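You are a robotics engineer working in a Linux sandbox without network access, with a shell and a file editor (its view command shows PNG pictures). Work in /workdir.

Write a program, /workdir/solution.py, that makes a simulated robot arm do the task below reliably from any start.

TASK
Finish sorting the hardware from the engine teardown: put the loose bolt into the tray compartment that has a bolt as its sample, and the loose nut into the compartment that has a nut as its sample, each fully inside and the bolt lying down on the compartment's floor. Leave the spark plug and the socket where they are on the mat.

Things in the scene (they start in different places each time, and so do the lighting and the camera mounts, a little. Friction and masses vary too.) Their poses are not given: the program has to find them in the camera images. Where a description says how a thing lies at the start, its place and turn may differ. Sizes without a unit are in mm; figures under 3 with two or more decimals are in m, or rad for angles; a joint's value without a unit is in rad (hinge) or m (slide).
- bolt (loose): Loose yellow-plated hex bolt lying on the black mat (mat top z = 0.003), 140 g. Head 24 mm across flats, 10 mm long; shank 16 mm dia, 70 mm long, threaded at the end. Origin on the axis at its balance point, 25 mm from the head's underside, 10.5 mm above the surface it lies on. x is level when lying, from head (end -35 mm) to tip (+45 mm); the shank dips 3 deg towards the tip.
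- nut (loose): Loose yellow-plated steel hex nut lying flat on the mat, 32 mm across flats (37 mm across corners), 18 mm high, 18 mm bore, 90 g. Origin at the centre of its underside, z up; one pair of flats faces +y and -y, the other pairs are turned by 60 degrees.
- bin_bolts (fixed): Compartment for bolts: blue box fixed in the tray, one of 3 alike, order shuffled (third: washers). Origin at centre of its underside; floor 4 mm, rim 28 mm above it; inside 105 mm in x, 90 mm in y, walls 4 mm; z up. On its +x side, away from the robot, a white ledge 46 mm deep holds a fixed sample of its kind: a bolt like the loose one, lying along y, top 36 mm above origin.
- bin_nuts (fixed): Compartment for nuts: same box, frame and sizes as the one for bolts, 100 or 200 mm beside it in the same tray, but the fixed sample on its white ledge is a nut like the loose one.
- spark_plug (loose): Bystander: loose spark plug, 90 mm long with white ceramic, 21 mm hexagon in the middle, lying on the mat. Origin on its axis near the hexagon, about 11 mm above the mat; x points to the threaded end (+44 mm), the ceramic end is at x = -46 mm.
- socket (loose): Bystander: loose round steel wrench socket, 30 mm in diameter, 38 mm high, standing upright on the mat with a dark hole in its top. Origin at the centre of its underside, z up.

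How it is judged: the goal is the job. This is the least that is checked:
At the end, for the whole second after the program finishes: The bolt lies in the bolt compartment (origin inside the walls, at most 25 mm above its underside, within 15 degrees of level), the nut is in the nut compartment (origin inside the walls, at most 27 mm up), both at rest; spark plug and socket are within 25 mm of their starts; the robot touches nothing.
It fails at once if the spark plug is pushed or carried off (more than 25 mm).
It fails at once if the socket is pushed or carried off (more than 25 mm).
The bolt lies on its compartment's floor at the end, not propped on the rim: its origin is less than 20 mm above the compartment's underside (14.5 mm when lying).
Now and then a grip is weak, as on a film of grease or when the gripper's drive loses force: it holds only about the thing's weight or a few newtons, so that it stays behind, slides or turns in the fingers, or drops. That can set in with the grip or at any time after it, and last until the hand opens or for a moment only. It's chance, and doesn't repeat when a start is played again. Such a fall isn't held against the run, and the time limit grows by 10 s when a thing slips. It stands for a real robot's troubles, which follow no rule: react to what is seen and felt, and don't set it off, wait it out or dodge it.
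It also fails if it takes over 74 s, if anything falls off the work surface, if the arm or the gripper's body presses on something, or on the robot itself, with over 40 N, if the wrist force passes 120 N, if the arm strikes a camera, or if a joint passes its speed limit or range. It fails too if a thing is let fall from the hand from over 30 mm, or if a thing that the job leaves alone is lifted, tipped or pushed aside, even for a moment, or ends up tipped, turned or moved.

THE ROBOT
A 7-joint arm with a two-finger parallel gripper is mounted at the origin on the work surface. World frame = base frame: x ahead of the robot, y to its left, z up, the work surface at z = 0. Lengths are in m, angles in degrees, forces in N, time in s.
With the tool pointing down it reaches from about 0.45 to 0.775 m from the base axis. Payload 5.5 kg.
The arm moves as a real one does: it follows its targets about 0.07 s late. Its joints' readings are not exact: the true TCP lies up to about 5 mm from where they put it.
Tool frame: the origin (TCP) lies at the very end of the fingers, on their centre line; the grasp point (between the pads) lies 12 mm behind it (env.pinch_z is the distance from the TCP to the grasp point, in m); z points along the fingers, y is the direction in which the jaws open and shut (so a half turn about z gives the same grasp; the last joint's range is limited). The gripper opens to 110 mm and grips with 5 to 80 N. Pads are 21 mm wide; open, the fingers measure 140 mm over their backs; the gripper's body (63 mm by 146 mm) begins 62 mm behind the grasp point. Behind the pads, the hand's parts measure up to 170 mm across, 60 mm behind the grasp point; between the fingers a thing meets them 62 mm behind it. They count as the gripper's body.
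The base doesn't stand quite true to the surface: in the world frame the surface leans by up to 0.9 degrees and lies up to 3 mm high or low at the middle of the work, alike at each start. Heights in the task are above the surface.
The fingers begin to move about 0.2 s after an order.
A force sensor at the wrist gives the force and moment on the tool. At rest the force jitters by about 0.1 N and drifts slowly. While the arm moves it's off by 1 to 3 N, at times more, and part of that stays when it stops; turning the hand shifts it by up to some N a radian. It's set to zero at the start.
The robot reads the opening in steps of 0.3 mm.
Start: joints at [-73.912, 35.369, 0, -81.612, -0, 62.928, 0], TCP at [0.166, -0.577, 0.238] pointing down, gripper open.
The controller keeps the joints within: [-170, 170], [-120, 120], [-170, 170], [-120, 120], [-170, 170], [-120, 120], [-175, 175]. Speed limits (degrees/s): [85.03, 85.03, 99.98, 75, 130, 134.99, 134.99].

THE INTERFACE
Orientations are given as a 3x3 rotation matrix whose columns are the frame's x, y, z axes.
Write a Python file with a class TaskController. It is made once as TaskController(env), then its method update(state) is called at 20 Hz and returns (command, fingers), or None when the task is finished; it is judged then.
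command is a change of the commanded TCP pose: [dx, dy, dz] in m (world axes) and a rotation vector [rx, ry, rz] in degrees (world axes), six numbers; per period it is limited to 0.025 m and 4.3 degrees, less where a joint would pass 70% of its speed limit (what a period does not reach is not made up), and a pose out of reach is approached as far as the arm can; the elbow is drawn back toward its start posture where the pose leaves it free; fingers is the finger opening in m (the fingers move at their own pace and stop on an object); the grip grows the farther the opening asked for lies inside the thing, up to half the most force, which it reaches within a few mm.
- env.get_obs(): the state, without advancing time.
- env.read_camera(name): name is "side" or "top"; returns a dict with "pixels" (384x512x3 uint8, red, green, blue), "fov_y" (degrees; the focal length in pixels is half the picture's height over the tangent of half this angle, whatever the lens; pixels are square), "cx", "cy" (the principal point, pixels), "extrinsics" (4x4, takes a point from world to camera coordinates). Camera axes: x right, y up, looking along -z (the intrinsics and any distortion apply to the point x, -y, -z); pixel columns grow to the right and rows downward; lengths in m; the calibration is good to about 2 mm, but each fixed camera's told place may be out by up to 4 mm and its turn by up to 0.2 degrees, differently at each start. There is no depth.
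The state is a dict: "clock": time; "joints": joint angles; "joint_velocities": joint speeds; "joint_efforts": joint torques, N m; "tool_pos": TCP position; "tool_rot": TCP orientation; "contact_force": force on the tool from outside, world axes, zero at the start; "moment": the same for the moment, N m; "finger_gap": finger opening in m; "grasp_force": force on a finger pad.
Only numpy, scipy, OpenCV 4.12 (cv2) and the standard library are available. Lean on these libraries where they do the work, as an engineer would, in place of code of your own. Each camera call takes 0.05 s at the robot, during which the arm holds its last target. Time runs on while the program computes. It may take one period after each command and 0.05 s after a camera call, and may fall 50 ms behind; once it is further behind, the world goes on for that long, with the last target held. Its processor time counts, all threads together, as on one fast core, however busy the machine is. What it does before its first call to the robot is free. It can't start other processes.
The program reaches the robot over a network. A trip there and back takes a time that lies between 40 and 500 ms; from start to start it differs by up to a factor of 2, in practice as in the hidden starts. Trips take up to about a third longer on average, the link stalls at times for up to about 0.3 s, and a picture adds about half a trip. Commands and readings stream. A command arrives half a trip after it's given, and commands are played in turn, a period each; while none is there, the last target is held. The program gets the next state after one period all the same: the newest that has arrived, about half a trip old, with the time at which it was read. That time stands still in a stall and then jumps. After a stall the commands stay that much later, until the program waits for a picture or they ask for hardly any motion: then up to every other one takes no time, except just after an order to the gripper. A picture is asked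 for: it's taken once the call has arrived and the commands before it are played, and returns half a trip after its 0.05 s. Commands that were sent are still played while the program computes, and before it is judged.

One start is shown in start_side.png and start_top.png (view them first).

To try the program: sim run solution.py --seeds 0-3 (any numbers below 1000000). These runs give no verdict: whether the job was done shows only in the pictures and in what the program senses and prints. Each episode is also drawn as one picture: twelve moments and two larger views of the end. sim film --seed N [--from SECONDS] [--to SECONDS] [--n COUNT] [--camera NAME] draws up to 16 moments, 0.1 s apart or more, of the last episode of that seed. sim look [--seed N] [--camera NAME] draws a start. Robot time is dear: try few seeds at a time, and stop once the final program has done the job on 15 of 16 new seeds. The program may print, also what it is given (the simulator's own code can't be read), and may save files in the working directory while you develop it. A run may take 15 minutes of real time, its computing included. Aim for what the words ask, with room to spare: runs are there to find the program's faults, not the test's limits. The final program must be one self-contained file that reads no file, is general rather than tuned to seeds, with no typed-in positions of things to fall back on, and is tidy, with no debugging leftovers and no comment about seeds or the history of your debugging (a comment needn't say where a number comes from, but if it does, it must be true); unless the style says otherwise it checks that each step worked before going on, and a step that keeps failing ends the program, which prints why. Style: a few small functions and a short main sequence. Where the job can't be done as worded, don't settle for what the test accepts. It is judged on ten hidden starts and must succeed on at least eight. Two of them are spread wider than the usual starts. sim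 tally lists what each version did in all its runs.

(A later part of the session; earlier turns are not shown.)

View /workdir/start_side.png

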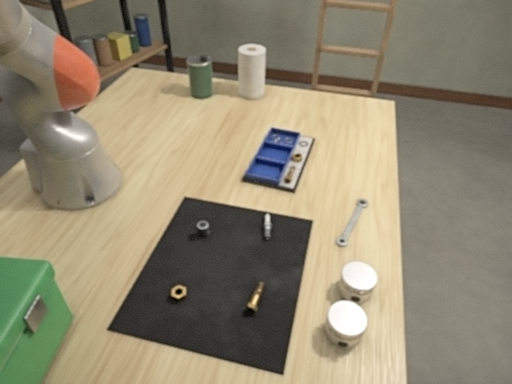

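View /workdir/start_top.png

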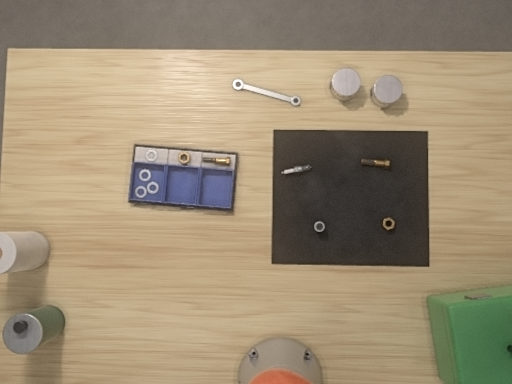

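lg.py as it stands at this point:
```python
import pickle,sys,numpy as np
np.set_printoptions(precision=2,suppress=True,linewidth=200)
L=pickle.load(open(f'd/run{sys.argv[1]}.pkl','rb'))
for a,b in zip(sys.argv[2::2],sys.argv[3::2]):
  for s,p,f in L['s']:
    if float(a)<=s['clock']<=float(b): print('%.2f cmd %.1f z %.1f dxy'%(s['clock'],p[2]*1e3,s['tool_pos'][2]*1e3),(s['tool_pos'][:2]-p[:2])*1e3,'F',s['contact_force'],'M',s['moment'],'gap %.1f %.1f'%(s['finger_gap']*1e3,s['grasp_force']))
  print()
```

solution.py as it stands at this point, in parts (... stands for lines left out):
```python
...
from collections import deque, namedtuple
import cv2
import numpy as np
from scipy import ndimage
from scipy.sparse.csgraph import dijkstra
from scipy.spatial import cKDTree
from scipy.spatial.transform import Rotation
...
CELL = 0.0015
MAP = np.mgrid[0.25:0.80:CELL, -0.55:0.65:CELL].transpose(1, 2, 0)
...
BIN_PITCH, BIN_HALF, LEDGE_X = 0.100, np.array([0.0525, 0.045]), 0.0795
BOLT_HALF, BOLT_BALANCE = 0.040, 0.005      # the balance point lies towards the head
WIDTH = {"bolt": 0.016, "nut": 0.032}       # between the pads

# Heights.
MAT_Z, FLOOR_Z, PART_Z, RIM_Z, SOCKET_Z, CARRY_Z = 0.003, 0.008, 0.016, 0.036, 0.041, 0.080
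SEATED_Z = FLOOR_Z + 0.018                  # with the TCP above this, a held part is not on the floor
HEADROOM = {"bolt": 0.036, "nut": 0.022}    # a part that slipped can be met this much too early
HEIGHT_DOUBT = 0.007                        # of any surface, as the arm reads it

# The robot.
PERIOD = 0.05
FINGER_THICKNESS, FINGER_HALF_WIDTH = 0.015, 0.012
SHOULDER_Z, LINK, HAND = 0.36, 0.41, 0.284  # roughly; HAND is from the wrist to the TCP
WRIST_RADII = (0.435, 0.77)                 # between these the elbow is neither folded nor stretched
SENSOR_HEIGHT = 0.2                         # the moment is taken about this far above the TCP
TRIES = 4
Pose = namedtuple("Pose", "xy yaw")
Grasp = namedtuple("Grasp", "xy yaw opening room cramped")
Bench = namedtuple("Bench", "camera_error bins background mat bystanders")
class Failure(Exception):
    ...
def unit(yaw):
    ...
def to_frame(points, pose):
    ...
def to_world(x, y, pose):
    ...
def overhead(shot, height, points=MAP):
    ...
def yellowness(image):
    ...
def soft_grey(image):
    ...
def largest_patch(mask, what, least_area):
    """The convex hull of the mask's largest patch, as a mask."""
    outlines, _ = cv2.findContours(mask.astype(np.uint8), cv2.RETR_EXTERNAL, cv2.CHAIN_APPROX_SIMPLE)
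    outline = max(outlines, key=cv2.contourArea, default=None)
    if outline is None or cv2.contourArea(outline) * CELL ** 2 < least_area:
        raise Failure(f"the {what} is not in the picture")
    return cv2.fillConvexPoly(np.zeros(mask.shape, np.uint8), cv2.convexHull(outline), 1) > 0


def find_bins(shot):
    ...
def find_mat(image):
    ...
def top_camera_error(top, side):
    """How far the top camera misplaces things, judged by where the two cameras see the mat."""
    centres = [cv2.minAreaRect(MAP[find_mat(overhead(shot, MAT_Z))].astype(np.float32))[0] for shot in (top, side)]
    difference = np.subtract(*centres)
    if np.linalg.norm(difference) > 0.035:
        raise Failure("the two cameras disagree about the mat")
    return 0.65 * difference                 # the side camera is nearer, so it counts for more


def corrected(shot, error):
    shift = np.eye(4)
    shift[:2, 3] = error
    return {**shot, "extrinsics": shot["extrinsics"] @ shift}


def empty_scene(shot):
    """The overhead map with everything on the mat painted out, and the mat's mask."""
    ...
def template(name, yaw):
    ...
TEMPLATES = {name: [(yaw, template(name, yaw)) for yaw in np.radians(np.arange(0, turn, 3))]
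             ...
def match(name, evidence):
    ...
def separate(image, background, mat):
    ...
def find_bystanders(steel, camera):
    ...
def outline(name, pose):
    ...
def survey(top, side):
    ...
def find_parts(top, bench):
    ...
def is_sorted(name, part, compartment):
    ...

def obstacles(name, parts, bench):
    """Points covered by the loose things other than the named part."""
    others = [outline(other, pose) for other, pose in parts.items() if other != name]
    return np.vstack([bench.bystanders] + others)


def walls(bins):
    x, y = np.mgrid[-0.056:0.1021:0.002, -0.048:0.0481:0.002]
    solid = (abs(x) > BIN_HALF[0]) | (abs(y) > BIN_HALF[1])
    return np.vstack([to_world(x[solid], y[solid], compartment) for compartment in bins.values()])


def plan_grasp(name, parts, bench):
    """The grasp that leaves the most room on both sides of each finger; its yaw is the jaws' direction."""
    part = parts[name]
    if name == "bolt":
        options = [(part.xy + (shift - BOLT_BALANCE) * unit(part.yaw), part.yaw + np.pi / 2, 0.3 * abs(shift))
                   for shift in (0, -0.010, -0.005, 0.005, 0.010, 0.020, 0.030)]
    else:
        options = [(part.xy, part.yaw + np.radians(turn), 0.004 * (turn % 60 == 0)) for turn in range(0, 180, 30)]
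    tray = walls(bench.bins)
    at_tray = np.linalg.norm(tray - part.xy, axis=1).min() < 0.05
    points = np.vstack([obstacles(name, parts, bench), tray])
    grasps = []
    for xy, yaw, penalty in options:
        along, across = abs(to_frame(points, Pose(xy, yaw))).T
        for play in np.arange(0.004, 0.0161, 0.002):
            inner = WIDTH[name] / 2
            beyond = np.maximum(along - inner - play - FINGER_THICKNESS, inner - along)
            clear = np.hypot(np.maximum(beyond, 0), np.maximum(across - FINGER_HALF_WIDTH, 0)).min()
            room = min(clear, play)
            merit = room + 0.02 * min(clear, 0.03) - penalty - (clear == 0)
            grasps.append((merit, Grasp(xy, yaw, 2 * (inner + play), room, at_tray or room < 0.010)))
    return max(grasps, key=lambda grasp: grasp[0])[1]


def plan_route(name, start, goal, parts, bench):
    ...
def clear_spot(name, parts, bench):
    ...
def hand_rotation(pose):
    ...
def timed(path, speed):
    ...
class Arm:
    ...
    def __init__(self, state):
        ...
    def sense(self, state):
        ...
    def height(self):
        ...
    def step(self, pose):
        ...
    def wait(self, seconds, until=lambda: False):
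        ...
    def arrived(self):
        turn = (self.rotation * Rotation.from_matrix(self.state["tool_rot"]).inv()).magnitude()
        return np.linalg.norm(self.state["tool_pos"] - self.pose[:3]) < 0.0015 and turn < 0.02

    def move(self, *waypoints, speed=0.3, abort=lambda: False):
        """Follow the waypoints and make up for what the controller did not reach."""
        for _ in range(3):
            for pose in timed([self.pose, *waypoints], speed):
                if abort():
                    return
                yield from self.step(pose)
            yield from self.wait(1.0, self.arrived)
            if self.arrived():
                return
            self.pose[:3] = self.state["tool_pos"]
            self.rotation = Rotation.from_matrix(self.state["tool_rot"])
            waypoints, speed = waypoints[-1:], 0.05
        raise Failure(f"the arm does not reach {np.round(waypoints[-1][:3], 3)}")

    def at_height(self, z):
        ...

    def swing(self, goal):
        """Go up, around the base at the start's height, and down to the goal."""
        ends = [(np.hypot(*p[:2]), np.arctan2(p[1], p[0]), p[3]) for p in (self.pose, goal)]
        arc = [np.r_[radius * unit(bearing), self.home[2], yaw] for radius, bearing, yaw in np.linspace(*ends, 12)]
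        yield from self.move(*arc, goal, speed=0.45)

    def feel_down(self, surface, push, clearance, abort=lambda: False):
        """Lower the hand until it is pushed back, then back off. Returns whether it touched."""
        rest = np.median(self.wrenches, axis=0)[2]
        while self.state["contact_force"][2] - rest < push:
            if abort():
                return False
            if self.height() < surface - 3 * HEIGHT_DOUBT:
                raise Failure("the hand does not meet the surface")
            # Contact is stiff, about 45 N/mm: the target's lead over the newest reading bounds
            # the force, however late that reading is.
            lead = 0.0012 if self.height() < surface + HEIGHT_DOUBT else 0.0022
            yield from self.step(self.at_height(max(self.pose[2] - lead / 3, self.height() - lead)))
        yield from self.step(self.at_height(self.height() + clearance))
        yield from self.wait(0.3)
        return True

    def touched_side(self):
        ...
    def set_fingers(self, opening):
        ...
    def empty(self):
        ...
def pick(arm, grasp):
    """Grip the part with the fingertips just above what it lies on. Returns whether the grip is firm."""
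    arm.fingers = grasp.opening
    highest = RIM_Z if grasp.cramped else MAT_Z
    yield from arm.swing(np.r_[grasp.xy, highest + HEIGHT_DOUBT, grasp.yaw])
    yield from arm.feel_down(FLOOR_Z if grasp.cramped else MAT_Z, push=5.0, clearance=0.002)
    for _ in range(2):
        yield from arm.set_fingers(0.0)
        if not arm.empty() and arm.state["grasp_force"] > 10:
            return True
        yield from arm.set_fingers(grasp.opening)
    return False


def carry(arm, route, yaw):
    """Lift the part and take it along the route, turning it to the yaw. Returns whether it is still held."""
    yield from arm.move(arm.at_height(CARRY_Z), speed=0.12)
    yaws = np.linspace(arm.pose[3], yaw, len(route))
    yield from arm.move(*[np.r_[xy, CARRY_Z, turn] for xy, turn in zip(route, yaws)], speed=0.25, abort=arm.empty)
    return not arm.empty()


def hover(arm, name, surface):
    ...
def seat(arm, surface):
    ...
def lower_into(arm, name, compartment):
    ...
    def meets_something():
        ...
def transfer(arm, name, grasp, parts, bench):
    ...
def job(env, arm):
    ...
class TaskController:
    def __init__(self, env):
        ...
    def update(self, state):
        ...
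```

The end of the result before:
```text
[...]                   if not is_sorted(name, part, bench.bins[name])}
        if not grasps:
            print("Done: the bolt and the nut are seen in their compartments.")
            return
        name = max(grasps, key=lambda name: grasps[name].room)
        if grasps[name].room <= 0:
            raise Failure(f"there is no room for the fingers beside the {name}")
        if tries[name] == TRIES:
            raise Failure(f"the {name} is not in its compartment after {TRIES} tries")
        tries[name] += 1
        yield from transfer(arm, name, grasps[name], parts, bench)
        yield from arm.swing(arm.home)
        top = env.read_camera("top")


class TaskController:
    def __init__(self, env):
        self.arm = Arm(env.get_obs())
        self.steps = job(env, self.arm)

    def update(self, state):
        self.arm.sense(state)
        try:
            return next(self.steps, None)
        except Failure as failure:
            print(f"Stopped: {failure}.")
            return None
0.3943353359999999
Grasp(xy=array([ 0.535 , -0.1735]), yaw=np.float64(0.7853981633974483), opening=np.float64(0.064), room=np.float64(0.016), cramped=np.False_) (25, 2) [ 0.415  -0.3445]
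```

```bash
cd /workdir; sed -i 's/self.pose\[:3\]) < 0.0015 and turn/self.pose[:3]) < 0.0004 and turn/; s/self.wait(1.0, self.arrived)/self.wait(1.3, self.arrived)/' solution.py; (cat solution.py; echo SIDE=False; cat hooks.py) > dev.py; sim run dev.py --seeds 100-105 | grep -v -e plan_grasp -e drawn | cut -c1-150
```

```text
seed 100: ran (58.49 s, 0.65 s of it while the program computed)
  peaks (forces smoothed over 0.04 s; joint_speed as a share of its limit): {'wrist_N': 55.04, 'joint_speed': 0.6}
  printed:
    log 220388858
    0.0 top_camera_error [-0.0029  0.001 ]
    0.0 find_bins ('bolt', array([0.4488, 0.3388]), -10.6) ('nut', array([0.4672, 0.4371]), -10.6)
    0.0 match bolt 0.85 [ 0.574  -0.3025] 177
    0.0 match nut 0.63 [ 0.478  -0.0475] 6
    6.5 touch True [ 0.5791 -0.3028  0.0015] side [-5.6431 10.2372]
    7.4 fingers 0.000 gap 0.0151 F 40.0
    16.3 touch False [0.4536 0.3379 0.0256]
    19.5 touch True [0.4537 0.3379 0.0083] side [ 5.2096 -4.8382]
    20.2 fingers 0.029 gap 0.0291 F 0.0
    23.8 match bolt 0.84 [0.445  0.3365] 171
    23.8 match nut 0.66 [ 0.478  -0.0475] 0
    29.5 touch True [ 0.478  -0.0475  0.0018] side [-16.7148  -2.3505]
    30.2 fingers 0.000 gap 0.0320 F 39.5
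    The nut slipped from the fingers.
    33.8 match bolt 0.84 [0.445  0.3365] 171
    33.8 match nut 0.67 [ 0.4825 -0.055 ] 0
    40.8 touch True [ 0.4825 -0.055   0.0011] side [-45.2645  -8.9691]
    41.6 fingers 0.000 gap 0.0317 F 40.0
    48.4 touch False [0.4672 0.4371 0.0259]
    51.9 touch True [0.4672 0.4371 0.0086] side [14.8794 -0.6776]
    52.8 fingers 0.046 gap 0.0457 F 0.0
    56.7 match bolt 0.84 [0.445  0.3365] 171
    56.7 match nut 0.72 [0.4675 0.44  ] 15
    Done: the bolt and the nut are seen in their compartments.
seed 101: ran (44.63 s, 0.56 s of it while the program computed)
  peaks (forces smoothed over 0.04 s; joint_speed as a share of its limit): {'wrist_N': 40.09, 'joint_speed': 0.57}
  printed:
    log 220388518
    0.0 top_camera_error [-0.0005  0.0054]
    0.0 find_bins ('bolt', array([0.4894, 0.1612]), 2.2) ('nut', array([0.4855, 0.2611]), 2.2)
    0.0 match bolt 0.81 [ 0.5905 -0.2095] 351
    0.0 match nut 0.73 [ 0.487 -0.241] 54
    6.0 touch True [ 0.5857 -0.2088  0.0017] side [-4.2593 -9.6213]
    7.0 fingers 0.000 gap 0.0157 F 4.0
    8.0 fingers 0.048 gap 0.0480 F 0.0
    8.8 fingers 0.000 gap 0.0151 F 40.0
    15.8 touch False [0.4844 0.161  0.0258]
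    18.7 touch True [0.4844 0.161  0.008 ] side [ 1.4083 -0.8458]
    19.3 fingers 0.029 gap 0.0291 F 0.0
    22.4 match bolt 0.77 [0.487 0.158] 0
    22.4 match nut 0.73 [ 0.487 -0.241] 54
    27.1 touch True [ 0.487  -0.241   0.0012] side [ 3.862  50.5369]
    27.8 fingers 0.000 gap 0.0317 F 40.0
    34.8 touch False [0.4854 0.2611 0.0258]
    38.7 touch True [0.4855 0.2611 0.0082] side [17.7294 10.9406]
    39.5 fingers 0.046 gap 0.0457 F 0.0
    42.9 match bolt 0.77 [0.487 0.158] 0
    42.9 match nut 0.78 [0.487  0.2645] 24
    Done: the bolt and the nut are seen in their compartments.
seed 102: ran (49.06 s, 0.53 s of it while the program computed)
  peaks (forces smoothed over 0.04 s; joint_speed as a share of its limit): {'wrist_N': 51.93, 'joint_speed': 0.55}
  printed:
    log 220388514
    0.0 top_camera_error [-0.      0.0102]
    0.0 find_bins ('bolt', array([0.607 , 0.3478]), -5.0) ('nut', array([0.5984, 0.2482]), -5.0)
    0.0 match bolt 0.77 [ 0.3835 -0.3385] 249
    0.0 match nut 0.62 [ 0.643 -0.301] 45
    7.1 touch True [ 0.3853 -0.3338 -0.0016] side [-190.4217   98.423 ]
    8.0 fingers 0.000 gap 0.0151 F 39.6
    19.2 touch False [0.612  0.3474 0.0259]
    22.9 touch True [0.612  0.3474 0.0089] side [-1.3758 -2.1048]
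    23.5 fingers 0.029 gap 0.0291 F 0.0
    27.2 match bolt 0.78 [0.616  0.3455] 177
    27.2 match nut 0.62 [ 0.643 -0.301] 45
    32.6 touch True [ 0.643  -0.301   0.0018] side [ -8.7771 -22.3549]
    33.3 fingers 0.000 gap 0.0317 F 39.9
    39.4 touch False [0.5983 0.2482 0.0256]
    43.1 touch True [0.5984 0.2482 0.0087] side [10.1502  3.328 ]
    43.9 fingers 0.046 gap 0.0457 F 0.0
    47.3 match bolt 0.78 [0.616  0.3455] 177
    47.3 match nut 0.75 [0.604  0.2555] 24
    Done: the bolt and the nut are seen in their compartments.
seed 103: ran (64.51 s, 0.64 s of it while the program computed)
  peaks (forces smoothed over 0.04 s; joint_speed as a share of its limit): {'wrist_N': 54.94, 'joint_speed': 0.6}
  printed:
    log 220388755
    0.0 top_camera_error [0.0039 0.0049]
    0.0 find_bins ('bolt', array([0.5274, 0.334 ]), 8.1) ('nut', array([0.5416, 0.235 ]), 8.1)
    0.0 match bolt 0.85 [ 0.4375 -0.1735] 93
    0.0 match nut 0.65 [ 0.523 -0.199] 6
    8.8 touch True [ 0.4378 -0.1785 -0.0007] side [-59.9754  16.1237]
    9.8 fingers 0.000 gap 0.0157 F 11.1
    The bolt slipped from the fingers.
    14.6 match bolt 0.85 [ 0.4375 -0.1705] 93
    14.6 match nut 0.65 [ 0.523 -0.199] 6
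    23.1 touch True [ 0.4378 -0.1755 -0.0009] side [-45.743    0.2727]
    24.0 fingers 0.000 gap 0.0151 F 40.0
    34.1 touch False [0.5224 0.3333 0.0259]
    38.0 touch True [0.5225 0.3333 0.0085] side [ 0.5425 -2.5068]
    38.8 fingers 0.029 gap 0.0291 F 0.0
    42.5 match bolt 0.83 [0.5185 0.341 ] 9
    42.5 match nut 0.65 [ 0.523 -0.199] 6
    48.3 touch True [ 0.523  -0.199   0.0016] side [-19.1718  -7.9102]
    49.1 fingers 0.000 gap 0.0317 F 39.9
    55.3 touch False [0.5415 0.235  0.0257]
    58.6 touch True [0.5416 0.235  0.0085] side [ 13.4083 -10.6034]
    59.4 fingers 0.046 gap 0.0457 F 0.0
    62.7 match bolt 0.83 [0.5185 0.341 ] 9
    62.7 match nut 0.73 [0.5395 0.2375] 45
    Done: the bolt and the nut are seen in their compartments.
seed 104: ran (42.27 s, 0.53 s of it while the program computed)
  peaks (forces smoothed over 0.04 s; joint_speed as a share of its limit): {'wrist_N': 47.67, 'joint_speed': 0.58}
  printed:
    log 220440427
    0.0 top_camera_error [0.     0.0034]
    0.0 find_bins ('bolt', array([0.6327, 0.2304]), -8.5) ('nut', array([0.6179, 0.1315]), -8.5)
    0.0 match bolt 0.88 [ 0.532  -0.0955] 306
    0.0 match nut 0.68 [ 0.424 -0.265] 45
    5.6 touch True [ 0.5291 -0.0915  0.0018] side [-12.1243  -6.7869]
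    6.4 fingers 0.000 gap 0.0151 F 40.0
    13.5 touch False [0.6277 0.2311 0.0259]
    16.6 touch True [0.6278 0.2311 0.0088] side [ 1.2383 -1.591 ]
    17.3 fingers 0.029 gap 0.0291 F 0.0
    20.7 match bolt 0.83 [0.631  0.2315] 351
    20.7 match nut 0.67 [ 0.424 -0.265] 45
    26.6 touch True [ 0.424  -0.265   0.0011] side [ 30.0469 126.259 ]
    27.4 fingers 0.000 gap 0.0323 F 40.0
    33.2 touch False [0.6179 0.1315 0.0257]
    36.4 touch True [0.6179 0.1315 0.0086] side [-2.5596 -2.5624]
    37.3 fingers 0.046 gap 0.0463 F 0.0
    40.5 match bolt 0.83 [0.631  0.2315] 351
    40.5 match nut 0.77 [0.6145 0.1325] 15
    Done: the bolt and the nut are seen in their compartments.
seed 105: ran (48.6 s, 0.58 s of it while the program computed)
  peaks (forces smoothed over 0.04 s; joint_speed as a share of its limit): {'wrist_N': 53.55, 'joint_speed': 0.6}
  printed:
    log 220445000
    0.0 top_camera_error [0.0034 0.0093]
    0.0 find_bins ('bolt', array([0.418, 0.247]), 0.0) ('nut', array([0.418, 0.447]), 0.0)
    0.0 match bolt 0.85 [ 0.4645 -0.3325] 111
    0.0 match nut 0.74 [ 0.475 -0.064] 54
    5.4 touch True [ 0.4663 -0.3372  0.0009] side [-19.8194  -2.3166]
    6.2 fingers 0.000 gap 0.0151 F 40.0
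    16.5 touch False [0.423  0.247  0.0259]
    21.4 touch True [0.423  0.247  0.0078] side [ 8.7283 13.642 ]
    22.1 fingers 0.029 gap 0.0291 F 0.0
    25.6 match bolt 0.7 [0.4195 0.248 ] 180
    25.6 match nut 0.8 [ 0.475 -0.064] 51
    31.4 touch True [ 0.4751 -0.064   0.0017] side [-1.1617 -3.1838]
    32.2 fingers 0.000 gap 0.0320 F 39.6
    38.7 touch False [0.418  0.447  0.0257]
    42.0 touch True [0.418  0.447  0.0085] side [10.0685  1.9209]
    42.8 fingers 0.046 gap 0.0460 F 0.0
    46.8 match bolt 0.76 [0.4195 0.248 ] 180
    46.8 match nut 0.76 [0.421  0.4535] 36
    Done: the bolt and the nut are seen in their compartments.
6 run
```

```bash
cd /workdir; python3 - <<'E'
s=open('solution.py').read()
def rep(a,b,n=1):
    global s
    assert s.count(a)==n,(a,s.count(a))
    s=s.replace(a,b)
def between(a,b,new):
    global s
    i=s.index(a);j=s.index(b,i) if b else len(s)
    s=s[:i]+new+s[j:]
rep('''HEADROOM = {"bolt": 0.036, "nut": 0.022}    # a part that slipped can be met this much too early
HEIGHT_DOUBT = 0.007 ''','''HOVER = {"bolt": 0.045, "nut": 0.022}       # above the floor; even a part that slipped touches nothing yet
HEIGHT_DOUBT = 0.005 ''')
between("    def feel_down","        yield from self.step(self.at_height(self.height() + clearance))",'''    def feel_down(self, surface, clearance, push=5.0, high_lead=0.002, abort=lambda: False):
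        """Lower the hand until it is pushed back, then back off. Returns whether it touched.

        Hard contact gives about 45 N/mm. The target's lead over the newest reading bounds the
        force, however late that reading is; the lead is smallest close to the expected surface.
        """
        rest = np.median(self.wrenches, axis=0)[2]
        while self.state["contact_force"][2] - rest < push:
            if abort():
                return False
            if self.height() < surface - 0.025:
                raise Failure("the hand does not meet the surface")
            lead = 0.0012 if self.height() < surface + HEIGHT_DOUBT else high_lead
            yield from self.step(self.at_height(max(self.pose[2] - lead / 3, self.height() - lead)))
''')
between("    highest = RIM_Z","    for _ in range(2)",'''    start, surface = (RIM_Z, FLOOR_Z) if grasp.cramped else (MAT_Z, MAT_Z)
    yield from arm.swing(np.r_[grasp.xy, start + HEIGHT_DOUBT, grasp.yaw])
    yield from arm.feel_down(surface, clearance=0.002)
''')
rep('["grasp_force"] > 10','["grasp_force"] > 20')
between("def carry(","def job(",'''def carry(arm, route, yaw, end_height):
    """Lift the part and take it along the route, turning it to the yaw. Returns whether it is still held."""
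    yaws = np.linspace(arm.pose[3], yaw, len(route))
    level = [np.r_[xy, CARRY_Z, turn] for xy, turn in zip(route, yaws)]
    yield from arm.move(*level, np.r_[route[-1], end_height, yaw], speed=0.25, abort=arm.empty)
    return not arm.empty()


def pass_rim(arm, compartment):
    """Lower the part between the compartment's walls. Returns whether it went in."""
    def is_stopped():
        # This high up only a bolt's end can touch, and that yields in the fingers.
        return arm.feel_down(FLOOR_Z, clearance=0.003, push=2.5, high_lead=0.0035,
                             abort=lambda: arm.empty() or arm.height() < SEATED_Z)

    if not (yield from is_stopped()):
        return True
    # Move away from the end that touched. If that does not help, the part hangs askew.
    along = unit(compartment.yaw)
    yield from arm.move(arm.pose - np.r_[0.010 * np.sign(arm.touched_side() @ along) * along, 0, 0], speed=0.03)
    return not (yield from is_stopped())


def set_down(arm, surface):
    """Lower the part until it rests, and let go of it."""
    if (yield from arm.feel_down(surface, clearance=0.0008, abort=arm.empty)):
        yield from arm.set_fingers(arm.state["finger_gap"] + 0.014)


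def transfer(arm, name, grasp, parts, bench):
    """One try at putting the part into its compartment."""
    compartment, part = bench.bins[name], parts[name]
    # The bolt goes along the compartment's long side, and so do the jaws that hold the nut.
    turn = (grasp.yaw - compartment.yaw) % np.pi
    final = np.pi / 2 if name == "bolt" else np.pi * round(turn / np.pi)
    target = compartment.xy + to_frame(grasp.xy, Pose(part.xy, turn - final))
    route = plan_route(name, grasp.xy, target, parts, bench)

    if not (yield from pick(arm, grasp._replace(yaw=compartment.yaw + turn))):
        print(f"No firm grip on the {name}.")
        return
    if (yield from carry(arm, route, compartment.yaw + final, FLOOR_Z + HOVER[name])):
        if (yield from pass_rim(arm, compartment)):
            yield from set_down(arm, FLOOR_Z)
        else:
            print(f"The {name} does not go in; it is taken back to the mat for a new grip.")
            route = plan_route(name, arm.pose[:2], clear_spot(name, parts, bench), parts, bench)
            yield from carry(arm, route, arm.pose[3], MAT_Z + HOVER[name])
            yield from set_down(arm, MAT_Z)
    if arm.empty():
        print(f"The {name} slipped from the fingers.")


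''')
rep("""    outline = max(outlines, key=cv2.contourArea, default=None)
    if outline is None or cv2.contourArea(outline) *""","""    largest = max(outlines, key=cv2.contourArea, default=None)
    if largest is None or cv2.contourArea(largest) *""")
rep("convexHull(outline)","convexHull(largest)")
rep('''def corrected(shot, error):
''','''def corrected(shot, error):
    """The shot with its camera moved so that the error is undone."""
''')
rep('''def walls(bins):
''','''def walls(bins):
    """Points covered by the tray's walls and ledges."""
''')
rep('''    else:
        options = [(part.xy, part''','''    else:                                   # across the flats, or else across the corners
        options = [(part.xy, part''')
rep("0.65 * difference                 #","0.65 * difference                #")
open('solution.py','w').write(s)
E
cat > inj3.py <<'E'

# fault injection: first bolt try is aimed 19 mm short (near rim); first nut try goes to the washers' side of the bolt bin
_tr=transfer; _seen=set()
def transfer(arm,name,grasp,parts,bench):
    first=name not in _seen; _seen.add(name)
    if first and name=='bolt':
        b=bench.bins['bolt']; bench=bench._replace(bins={**bench.bins,'bolt':Pose(b.xy-0.019*unit(b.yaw),b.yaw)})
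    yield from _tr(arm,name,grasp,parts,bench)
E
sed -i 's/; first nut try.*//' inj3.py
(cat solution.py; echo SIDE=False; cat inj3.py hooks.py) > dev1.py;  sim run dev1.py --seeds 103 | grep -v -e plan_grasp -e drawn | cut -c1-150
(cat solution.py; echo SIDE=False; cat hooks.py) > dev.py; sim run dev.py --seeds 106,121,136 | grep -v -e plan_grasp -e drawn | cut -c1-150
```

```text
seed 103: ran (74.95 s, 0.62 s of it while the program computed)
  peaks (forces smoothed over 0.04 s; joint_speed as a share of its limit): {'wrist_N': 58.09, 'joint_speed': 0.58}
  printed:
    log 220648320
    0.0 top_camera_error [0.0039 0.0049]
    0.0 find_bins ('bolt', array([0.5274, 0.334 ]), 8.1) ('nut', array([0.5416, 0.235 ]), 8.1)
    0.0 match bolt 0.85 [ 0.4375 -0.1735] 93
    0.0 match nut 0.65 [ 0.523 -0.199] 6
    8.0 touch True [ 0.4378 -0.1785 -0.0008] side [-54.7099  18.2126]
    8.8 fingers 0.000 gap 0.0151 F 40.0
    16.1 touch True [0.504  0.3306 0.0258] side [-37.7719  -2.8785]
    17.9 touch True [0.5137 0.332  0.0298] side [-34.1074  -5.519 ]
    The bolt does not go in; it is taken back to the mat for a new grip.
    30.4 touch True [ 0.412  -0.3355  0.0019] side [10.1348  1.4631]
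    31.2 fingers 0.029 gap 0.0291 F 0.0
    33.4 match bolt 0.89 [ 0.409  -0.3295] 9
    33.4 match nut 0.65 [ 0.523 -0.199] 6
    39.0 touch True [ 0.4041 -0.3303  0.0007] side [-23.6455 138.1047]
    39.9 fingers 0.000 gap 0.0154 F 39.1
    47.6 touch False [0.5224 0.3333 0.0253]
    50.7 touch True [0.5225 0.3333 0.0086] side [2.3248 2.1596]
    51.4 fingers 0.029 gap 0.0294 F 0.0
    55.0 match bolt 0.86 [0.5245 0.3425] 9
    55.0 match nut 0.65 [ 0.523 -0.199] 6
    59.9 touch True [ 0.523  -0.199   0.0016] side [-21.0324 -11.9866]
    60.7 fingers 0.000 gap 0.0317 F 39.9
    64.5 touch False [0.5415 0.235  0.0245]
    69.0 touch True [0.5418 0.2352 0.0074] side [ 31.8133 -23.535 ]
    69.8 fingers 0.046 gap 0.0457 F 0.0
    73.2 match bolt 0.86 [0.5245 0.3425] 9
    73.2 match nut 0.73 [0.5395 0.2375] 45
    Done: the bolt and the nut are seen in their compartments.
1 run
seed 106: ran (39.18 s, 0.54 s of it while the program computed)
  peaks (forces smoothed over 0.04 s; joint_speed as a share of its limit): {'wrist_N': 35.62, 'joint_speed': 0.53}
  printed:
    log 220731418
    0.0 top_camera_error [-0.0034  0.0044]
    0.0 find_bins ('bolt', array([0.5519, 0.2309]), -1.1) ('nut', array([0.55 , 0.131]), -1.1)
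    0.0 match bolt 0.68 [ 0.5425 -0.181 ] 261
    0.0 match nut 0.75 [ 0.556 -0.295] 0
    7.3 touch True [ 0.5433 -0.1761 -0.0001] side [-23.867    7.8628]
    8.2 fingers 0.000 gap 0.0154 F 24.0
    14.8 touch False [0.5569 0.2308 0.026 ]
    16.8 touch True [0.5571 0.231  0.0161] side [25.2848 -1.6685]
    17.6 fingers 0.029 gap 0.0291 F 0.0
    21.1 match bolt 0.71 [0.5605 0.2285] 180
    21.1 match nut 0.75 [ 0.556 -0.295] 0
    25.7 touch True [ 0.556  -0.295   0.0014] side [-1.3821 23.7588]
    26.4 fingers 0.000 gap 0.0317 F 40.0
    29.9 touch False [0.55   0.131  0.0252]
    33.1 touch True [0.55   0.131  0.0082] side [ 16.307  -16.7173]
    33.9 fingers 0.046 gap 0.0457 F 0.0
    37.4 match bolt 0.71 [0.5605 0.2285] 180
    37.4 match nut 0.79 [0.5545 0.122 ] 45
    Done: the bolt and the nut are seen in their compartments.
seed 121: ran (36.57 s, 0.6 s of it while the program computed)
  peaks (forces smoothed over 0.04 s; joint_speed as a share of its limit): {'wrist_N': 40.21, 'joint_speed': 0.6}
  printed:
    log 220731341
    0.0 top_camera_error [-0.0059 -0.0005]
    0.0 find_bins ('bolt', array([0.4293, 0.2259]), 1.2) ('nut', array([0.4271, 0.3259]), 1.2)
    0.0 match bolt 0.75 [ 0.6535 -0.1465] 153
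    0.0 match nut 0.68 [ 0.418 -0.328] 45
    5.2 touch True [ 0.658  -0.1488  0.0022] side [-11.4719 -23.1667]
    6.0 fingers 0.000 gap 0.0151 F 39.5
    10.6 touch False [0.4343 0.226  0.0258]
    13.7 touch True [0.4343 0.226  0.0079] side [6.6065 1.3352]
    14.4 fingers 0.029 gap 0.0291 F 0.0
    17.7 match bolt 0.74 [0.427  0.2255] 180
    17.7 match nut 0.7 [ 0.418 -0.328] 45
    22.3 touch True [ 0.418  -0.328   0.0008] side [ 26.4868 110.7509]
    23.0 fingers 0.000 gap 0.0317 F 40.0
    27.5 touch False [0.4271 0.3259 0.0256]
    30.6 touch True [0.4271 0.3259 0.0082] side [8.6441 7.7608]
    31.3 fingers 0.046 gap 0.0457 F 0.0
    34.9 match bolt 0.81 [0.427  0.2255] 180
    34.9 match nut 0.74 [0.4285 0.3305] 36
    Done: the bolt and the nut are seen in their compartments.
seed 136: ran (40.17 s, 0.55 s of it while the program computed)
  peaks (forces smoothed over 0.04 s; joint_speed as a share of its limit): {'wrist_N': 49.94, 'joint_speed': 0.53}
  printed:
    log 220731397
    0.0 top_camera_error [-0.001   0.0039]
    0.0 find_bins ('bolt', array([0.5955, 0.2229]), -2.8) ('nut', array([0.6004, 0.3228]), -2.8)
    0.0 match bolt 0.89 [ 0.5095 -0.208 ] 330
    0.0 match nut 0.64 [ 0.6415 -0.049 ] 45
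    5.9 touch True [ 0.6416 -0.049   0.0024] side [-18.7    -71.9415]
    6.7 fingers 0.000 gap 0.0317 F 40.0
    10.7 touch False [0.6004 0.3228 0.0253]
    13.8 touch True [0.6004 0.3228 0.009 ] side [ 6.9584 -1.0953]
    14.7 fingers 0.046 gap 0.0457 F 0.0
    18.4 match bolt 0.89 [ 0.5095 -0.208 ] 330
    18.4 match nut 0.75 [0.604 0.332] 24
    24.5 touch True [ 0.5052 -0.2055  0.0008] side [ 1.2311 24.6026]
    25.3 fingers 0.000 gap 0.0154 F 39.0
    31.4 touch False [0.5905 0.2231 0.0257]
    34.2 touch True [0.5905 0.2231 0.0114] side [-6.3488  0.7173]
    34.8 fingers 0.029 gap 0.0291 F 0.0
    38.3 match bolt 0.84 [0.595  0.2285] 357
    38.3 match nut 0.78 [0.604 0.332] 24
    Done: the bolt and the nut are seen in their compartments.
3 run
```

```bash
cd /workdir; sed -i 's/np.r_\[0.010 \* np.sign/np.r_[0.013 * np.sign/' solution.py; python3 lg.py 220731418 7.6 9.6 16.0 16.6| cut -c1-130; sim film --seed 106 --from 8 --to 18 --n 8; python3 - <<'E'
import pickle,glob,numpy as np
J=np.vstack([[s['joints'] for s,_,_ in pickle.load(open(f,'rb'))['s']] for f in glob.glob('/workdir/d/run*')]);print(J.min(0).round(),J.max(0).round())
E
```

```text
7.60 cmd 1.6 z 1.6 dxy [ 0.01 -0.  ] F [-0.02 -0.66 -0.18] M [-0.01  0.    0.01] gap 48.0 0.0
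7.64 cmd 1.6 z 1.6 dxy [-0. -0.] F [-0.31 -0.49  0.24] M [-0.02  0.    0.  ] gap 48.0 0.0
7.70 cmd 1.6 z 1.6 dxy [-0.  0.] F [-0.16 -0.54 -0.06] M [-0.02  0.01  0.01] gap 48.0 0.0
7.75 cmd 1.6 z 1.6 dxy [-0.  0.] F [-0.15 -0.35 -0.03] M [-0.02 -0.    0.01] gap 48.0 0.0
7.80 cmd 1.6 z 1.6 dxy [-0.  0.] F [-0.25 -0.49 -0.07] M [-0.02 -0.01  0.02] gap 47.4 0.0
7.85 cmd 1.6 z 1.6 dxy [-0. -0.] F [-0.28 -0.6  -0.1 ] M [-0.02 -0.    0.01] gap 36.4 0.0
7.89 cmd 1.6 z 1.6 dxy [-0.08  0.02] F [-3.46  0.61  0.58] M [0.08 0.37 0.01] gap 22.1 0.5
7.93 cmd 1.6 z 1.6 dxy [-0.01 -0.01] F [-0.69 -0.65  0.25] M [-0.11  0.04 -0.02] gap 15.1 39.7
7.99 cmd 1.6 z 1.6 dxy [-0.   -0.03] F [-0.35 -0.68  0.39] M [-0.08  0.03 -0.02] gap 15.1 39.7
8.05 cmd 1.6 z 1.6 dxy [-0.   -0.03] F [-0.22 -0.58  0.28] M [-0.09  0.02 -0.02] gap 15.1 39.7
8.10 cmd 1.6 z 1.6 dxy [-0.   -0.03] F [-0.41 -0.74  0.37] M [-0.08  0.03 -0.02] gap 15.1 39.7
8.15 cmd 1.6 z 1.6 dxy [-0.04 -0.  ] F [-0.62 -0.22  0.51] M [-0.02  0.11  0.01] gap 15.4 26.1
8.20 cmd 1.6 z 1.6 dxy [-0.05 -0.01] F [-0.65 -0.66  0.26] M [-0.04  0.09  0.01] gap 15.4 24.2
8.24 cmd 1.6 z 1.6 dxy [-0.04 -0.  ] F [-0.58 -0.32  0.35] M [-0.03  0.1   0.01] gap 15.4 24.0
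8.30 cmd 3.4 z 1.6 dxy [-0.04 -0.01] F [-0.61 -0.52  0.33] M [-0.02  0.1   0.01] gap 15.4 23.9
8.35 cmd 7.0 z 1.6 dxy [-0.05 -0.  ] F [-0.89 -0.4   0.3 ] M [-0.02  0.1   0.01] gap 15.4 23.9
8.40 cmd 12.4 z 1.6 dxy [-0.04 -0.  ] F [-0.81 -0.87  0.36] M [-0.02  0.09  0.  ] gap 15.4 23.9
8.45 cmd 19.5 z 1.6 dxy [-0.05 -0.01] F [-0.88 -0.53  0.43] M [-0.03  0.1   0.01] gap 15.4 23.9
8.50 cmd 28.4 z 1.6 dxy [-0.05 -0.01] F [-0.8  -0.5   0.33] M [-0.02  0.11  0.01] gap 15.4 23.9
8.54 cmd 39.1 z 1.6 dxy [-0.04 -0.  ] F [-0.54 -0.18  0.2 ] M [-0.02  0.1   0.  ] gap 15.4 23.9
8.60 cmd 50.3 z 1.6 dxy [ 0.35 -0.78] F [-0.53 -0.34  0.53] M [-0.03  0.11  0.  ] gap 15.4 23.9
8.64 cmd 59.7 z 1.9 dxy [ 1.24 -2.58] F [ 0.22 -0.45 -3.09] M [-0.02 -0.02  0.  ] gap 15.4 23.9
8.70 cmd 67.4 z 3.7 dxy [ 2.64 -5.77] F [ 0.14 -0.01 -3.31] M [0. 0. 0.] gap 15.4 23.9
8.75 cmd 73.2 z 7.3 dxy [  4.65 -10.69] F [ 0.11 -0.33 -2.95] M [-0.01  0.    0.01] gap 15.4 23.9
8.80 cmd 77.3 z 12.6 dxy [  7.26 -17.31] F [ 0.07 -0.9  -3.75] M [-0.07 -0.01  0.  ] gap 15.1 40.1
8.84 cmd 79.5 z 18.5 dxy [ 10.45 -25.63] F [-0.06 -0.82 -3.58] M [-0.04  0.02  0.01] gap 15.1 40.0
8.90 cmd 80.0 z 28.7 dxy [ 14.19 -35.63] F [-0.56 -0.04 -3.83] M [-0.03  0.01  0.01] gap 15.1 40.0
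8.93 cmd 80.0 z 35.6 dxy [ 18.15 -46.55] F [-0.31 -0.74 -3.4 ] M [-0.06 -0.    0.  ] gap 15.1 40.0
9.00 cmd 80.0 z 50.0 dxy [ 21.77 -57.34] F [ 0.16 -0.95 -0.81] M [-0.1  -0.04  0.01] gap 15.1 40.0
9.04 cmd 80.0 z 58.0 dxy [ 25.09 -67.76] F [ 0.13 -2.22  0.34] M [-0.15 -0.04  0.01] gap 15.1 40.0
9.10 cmd 80.0 z 67.2 dxy [ 26.86 -75.84] F [ 0.71 -2.4  -0.07] M [-0.15 -0.05  0.01] gap 15.1 40.0
9.14 cmd 80.0 z 72.2 dxy [ 28.03 -83.47] F [ 1.25 -3.1   0.77] M [-0.18 -0.04  0.  ] gap 15.1 40.0
9.20 cmd 80.0 z 77.0 dxy [ 27.46 -87.4 ] F [ 1.04 -1.81  0.3 ] M [-0.15 -0.04 -0.  ] gap 15.1 40.0
9.24 cmd 80.0 z 79.0 dxy [ 27.25 -92.08] F [ 0.99 -2.2   0.48] M [-0.19 -0.04  0.01] gap 15.1 40.0
9.30 cmd 80.0 z 80.0 dxy [ 25.38 -92.16] F [ 0.02 -1.01 -0.96] M [-0.11 -0.02  0.01] gap 15.1 40.0
9.34 cmd 80.0 z 80.0 dxy [ 24.5 -94.6] F [-0.48 -0.68 -2.27] M [-0.1  0.   0. ] gap 15.1 40.0
9.40 cmd 80.0 z 80.0 dxy [ 22.26 -92.67] F [ 0.57 -1.07 -1.47] M [-0.06  0.   -0.  ] gap 15.1 40.0
9.45 cmd 80.0 z 80.0 dxy [ 21.36 -92.49] F [ 0.17 -0.09 -1.9 ] M [-0.03  0.03 -0.01] gap 15.1 40.0
9.50 cmd 80.0 z 80.0 dxy [ 21.47 -92.49] F [ 0.1  -0.48 -2.18] M [-0.03  0.05  0.01] gap 15.1 40.0
9.55 cmd 80.0 z 80.0 dxy [ 22.55 -92.71] F [-0.89 -0.51 -0.8 ] M [-0.03  0.05  0.01] gap 15.1 40.0
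9.59 cmd 80.0 z 80.0 dxy [ 24.41 -94.93] F [-0.98 -0.28 -1.54] M [-0.04  0.03  0.  ] gap 15.1 40.0

16.05 cmd 16.6 z 18.6 dxy [-0.05 -0.02] F [-0.27 -0.17 -1.41] M [-0.02  0.02  0.  ] gap 15.1 40.0
16.10 cmd 16.3 z 18.3 dxy [-0.07 -0.03] F [-0.25 -0.25 -2.06] M [-0.02  0.01 -0.  ] gap 15.1 40.0
16.15 cmd 16.0 z 18.0 dxy [-0.08 -0.03] F [-0.17 -0.33 -1.76] M [-0.02  0.01 -0.  ] gap 15.1 40.0
16.20 cmd 15.9 z 17.9 dxy [-0.07 -0.03] F [-0.32 -0.3  -1.19] M [-0.02  0.01 -0.  ] gap 15.1 40.0
16.24 cmd 15.8 z 17.8 dxy [-0.06 -0.02] F [-0.28 -0.11 -0.6 ] M [-0.03  0.02 -0.  ] gap 15.1 40.0
16.30 cmd 15.5 z 17.5 dxy [-0.04 -0.01] F [-0.61 -0.25 -0.04] M [-0.04  0.03 -0.01] gap 15.1 40.0
16.35 cmd 15.4 z 17.4 dxy [-0.02  0.  ] F [-1.11 -0.38  1.35] M [-0.04  0.02 -0.01] gap 15.1 40.0
16.38 cmd 15.2 z 17.2 dxy [-0.    0.01] F [-0.89 -0.4   2.7 ] M [-0.05  0.02 -0.  ] gap 15.1 40.0
16.45 cmd 17.6 z 16.8 dxy [0.05 0.05] F [-1.74 -0.58  5.77] M [-0.06  0.04 -0.02] gap 15.1 40.0
16.50 cmd 17.6 z 16.4 dxy [0.09 0.07] F [-1.93 -0.47  7.72] M [-0.08  0.05 -0.01] gap 15.1 40.0
16.55 cmd 17.6 z 16.2 dxy [0.12 0.09] F [-2.37 -0.32  8.94] M [-0.09  0.05 -0.02] gap 15.1 40.0
16.60 cmd 17.6 z 16.1 dxy [0.15 0.1 ] F [-2.57 -0.54  9.59] M [-0.09  0.06 -0.02] gap 15.1 40.0

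picture: /workdir/pics/part_0_106.png
[ -74.   17.  -29. -116.  -25.   22. -112.] [ 59.  71.  29. -51.  19.  76. 143.]
```

View /workdir/pics/part_0_106.png

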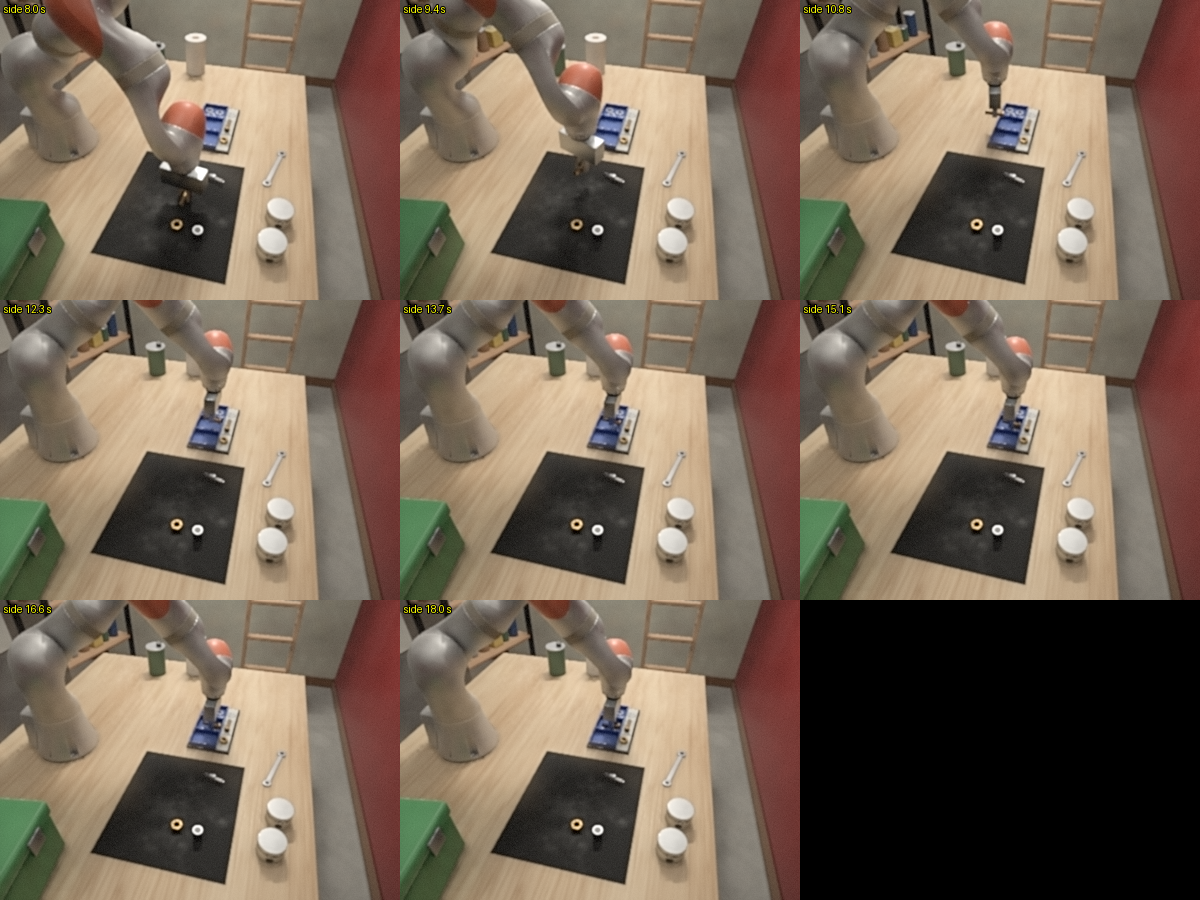

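```bash
cd /workdir; python3 - <<'E'
s=open('solution.py').read()
s=s.replace('''            return True
        yield from arm.set_fingers(grasp.opening)''','''            return True
        print("The grip is empty or weak; opening again.")
        yield from arm.set_fingers(grasp.opening)''')
open('solution.py','w').write(s)
E
python3 -m pyflakes solution.py 2>&1 | head -3; sim run solution.py --seeds 2000-2007
```

```text
seed 2000: ran (42.23 s, 0.53 s of it while the program computed)
  peaks (forces smoothed over 0.04 s; joint_speed as a share of its limit): {'wrist_N': 33.04, 'joint_speed': 0.53}
  printed:
    Done: the bolt and the nut are seen in their compartments.
seed 2001: ran (41.02 s, 0.52 s of it while the program computed)
  peaks (forces smoothed over 0.04 s; joint_speed as a share of its limit): {'wrist_N': 43.1, 'joint_speed': 0.54}
  printed:
    Done: the bolt and the nut are seen in their compartments.
seed 2002: ran (39.54 s, 0.68 s of it while the program computed)
  peaks (forces smoothed over 0.04 s; joint_speed as a share of its limit): {'wrist_N': 46.13, 'joint_speed': 0.59}
  printed:
    Done: the bolt and the nut are seen in their compartments.
seed 2003: ran (38.56 s, 0.51 s of it while the program computed)
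  peaks (forces smoothed over 0.04 s; joint_speed as a share of its limit): {'wrist_N': 49.52, 'joint_speed': 0.6}
  printed:
    Done: the bolt and the nut are seen in their compartments.
seed 2004: ran (37.78 s, 0.43 s of it while the program computed)
  peaks (forces smoothed over 0.04 s; joint_speed as a share of its limit): {'wrist_N': 38.93, 'joint_speed': 0.53}
  printed:
    Done: the bolt and the nut are seen in their compartments.
seed 2005: ran (40.13 s, 0.46 s of it while the program computed)
  peaks (forces smoothed over 0.04 s; joint_speed as a share of its limit): {'wrist_N': 36.49, 'joint_speed': 0.53}
  printed:
    Done: the bolt and the nut are seen in their compartments.
seed 2006: ran (41.79 s, 0.68 s of it while the program computed)
  peaks (forces smoothed over 0.04 s; joint_speed as a share of its limit): {'wrist_N': 50.11, 'joint_speed': 0.57}
  printed:
    Done: the bolt and the nut are seen in their compartments.
seed 2007: ran (41.19 s, 0.49 s of it while the program computed)
  peaks (forces smoothed over 0.04 s; joint_speed as a share of its limit): {'wrist_N': 33.59, 'joint_speed': 0.53}
  printed:
    Done: the bolt and the nut are seen in their compartments.
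seed 2000 drawn, picture: /workdir/pics/film_31_2000.png
seed 2001 drawn, picture: /workdir/pics/film_31_2001.png
seed 2002 drawn, picture: /workdir/pics/film_31_2002.png
seed 2003 drawn, picture: /workdir/pics/film_31_2003.png
seed 2004 drawn, picture: /workdir/pics/film_31_2004.png
seed 2005 drawn, picture: /workdir/pics/film_31_2005.png
seed 2006 drawn, picture: /workdir/pics/film_31_2006.png
seed 2007 drawn, picture: /workdir/pics/film_31_2007.png
8 run
```

```bash
cd /workdir; sim run solution.py --seeds 2008-2015 | grep -v drawn; sim tally | tail -4; python3 - <<'E'
import cv2,glob,numpy as np
fs=sorted(glob.glob('/workdir/pics/film_*_20??.png'),key=lambda f:f[-8:])
t=[cv2.putText(cv2.resize(cv2.imread(f)[800:1010,100:520],None,fx=1.15,fy=1.15,interpolation=cv2.INTER_CUBIC),f[-8:-4],(4,16),0,.6,(0,0,0),2) for f in fs]
cv2.imwrite('/workdir/pics/r.png',np.vstack([np.hstack(t[i:i+4]) for i in range(0,16,4)]))
E
```

View /workdir/pics/r.png

```text
seed 2008: ran (41.03 s, 0.47 s of it while the program computed)
  peaks (forces smoothed over 0.04 s; joint_speed as a share of its limit): {'wrist_N': 51.45, 'joint_speed': 0.61}
  printed:
    Done: the bolt and the nut are seen in their compartments.
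seed 2009: ran (38.13 s, 0.47 s of it while the program computed)
  peaks (forces smoothed over 0.04 s; joint_speed as a share of its limit): {'wrist_N': 35.89, 'joint_speed': 0.58}
  printed:
    Done: the bolt and the nut are seen in their compartments.
seed 2010: ran (40.58 s, 0.61 s of it while the program computed)
  peaks (forces smoothed over 0.04 s; joint_speed as a share of its limit): {'wrist_N': 35.36, 'joint_speed': 0.57}
  printed:
    The grip is empty or weak; opening again.
    Done: the bolt and the nut are seen in their compartments.
seed 2011: ran (38.41 s, 0.45 s of it while the program computed)
  peaks (forces smoothed over 0.04 s; joint_speed as a share of its limit): {'wrist_N': 35.07, 'joint_speed': 0.58}
  printed:
    Done: the bolt and the nut are seen in their compartments.
seed 2012: ran (37.85 s, 0.54 s of it while the program computed)
  peaks (forces smoothed over 0.04 s; joint_speed as a share of its limit): {'wrist_N': 51.06, 'joint_speed': 0.61}
  printed:
    Done: the bolt and the nut are seen in their compartments.
seed 2013: ran (37.84 s, 0.52 s of it while the program computed)
  peaks (forces smoothed over 0.04 s; joint_speed as a share of its limit): {'wrist_N': 48.25, 'joint_speed': 0.62}
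  printed:
    Done: the bolt and the nut are seen in their compartments.
seed 2014: ran (49.18 s, 0.53 s of it while the program computed)
  peaks (forces smoothed over 0.04 s; joint_speed as a share of its limit): {'wrist_N': 31.82, 'joint_speed': 0.53}
  printed:
    The grip is empty or weak; opening again.
    The nut slipped from the fingers.
    Done: the bolt and the nut are seen in their compartments.
seed 2015: ran (38.18 s, 0.52 s of it while the program computed)
  peaks (forces smoothed over 0.04 s; joint_speed as a share of its limit): {'wrist_N': 48.74, 'joint_speed': 0.55}
  printed:
    Done: the bolt and the nut are seen in their compartments.
8 run
version 7, dev.py: 6 runs, on seeds 100-105; peak wrist force 55 N, highest fall 5 mm, largest shift of a thing to be left alone 0 mm
version 8, dev1.py: 1 runs, on seeds 103; peak wrist force 58 N, highest fall 0 mm, largest shift of a thing to be left alone 0 mm
version 9, dev.py: 3 runs, on seeds 106,121,136; peak wrist force 50 N, highest fall 2 mm, largest shift of a thing to be left alone 0 mm
version 10, solution.py as it stands: 16 runs, on seeds 2000-2015; peak wrist force 52 N, highest fall 0 mm, largest shift of a thing to be left alone 0 mm
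```

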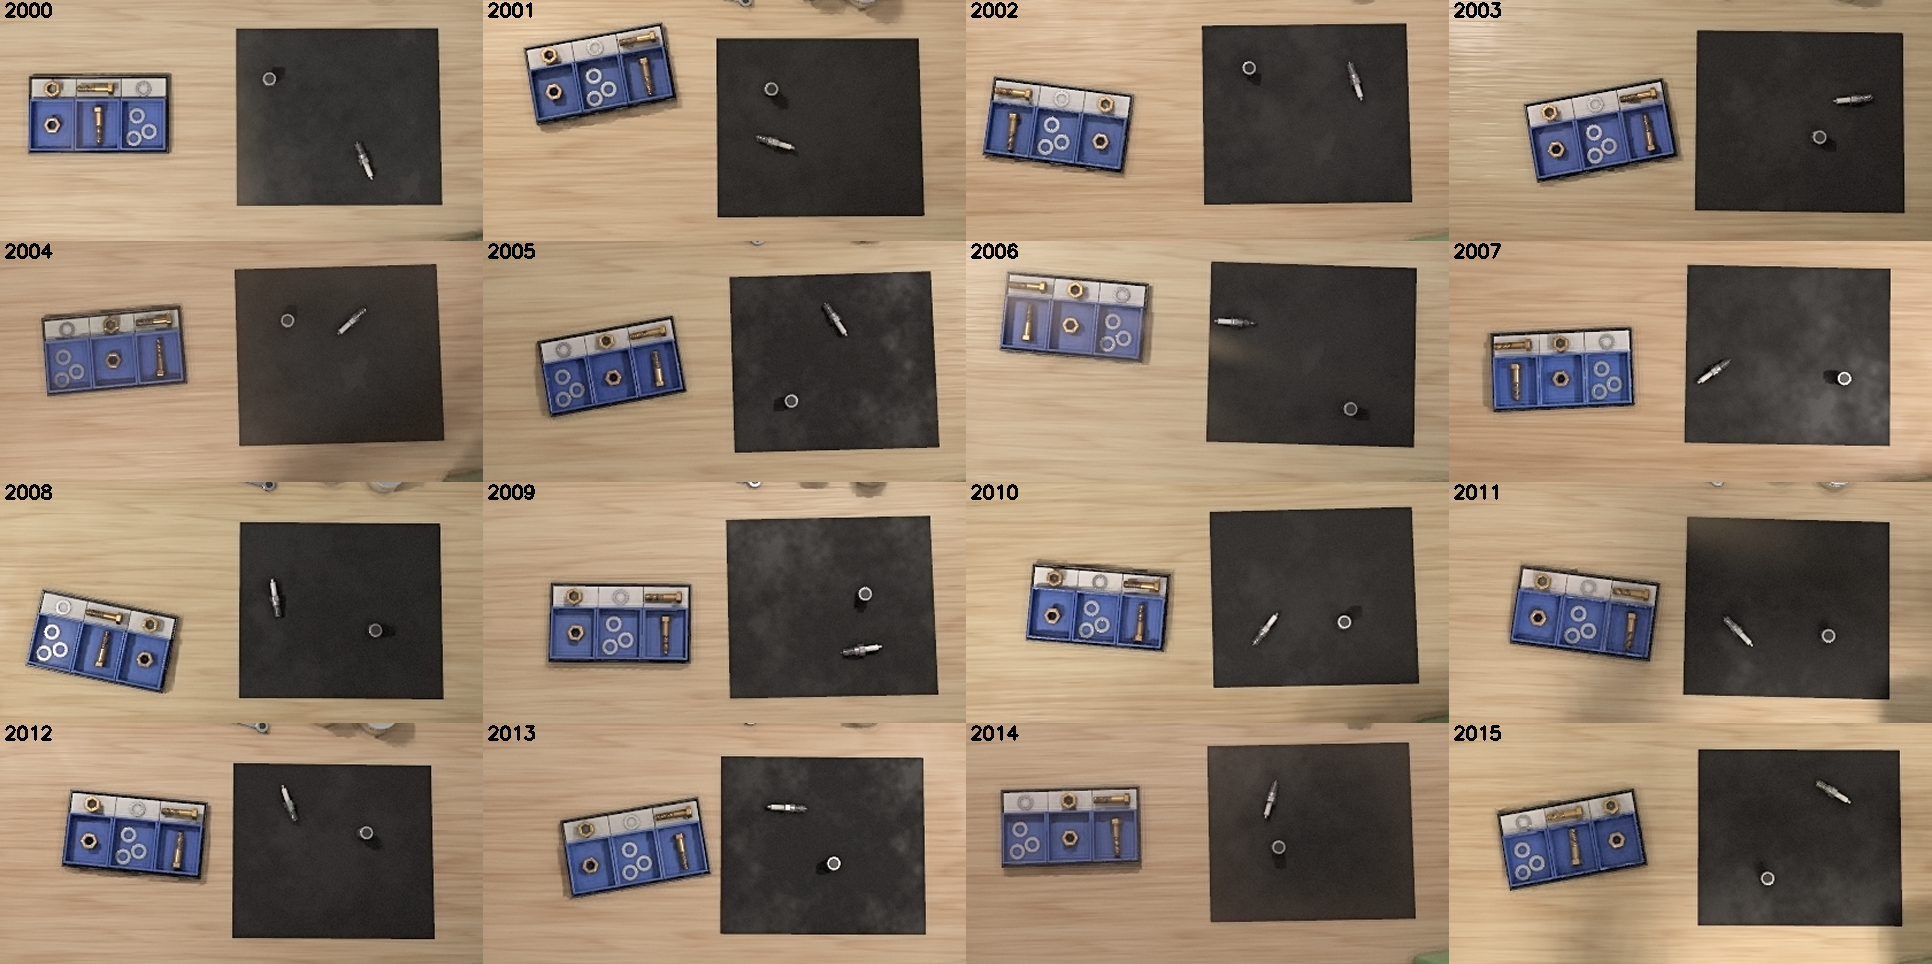

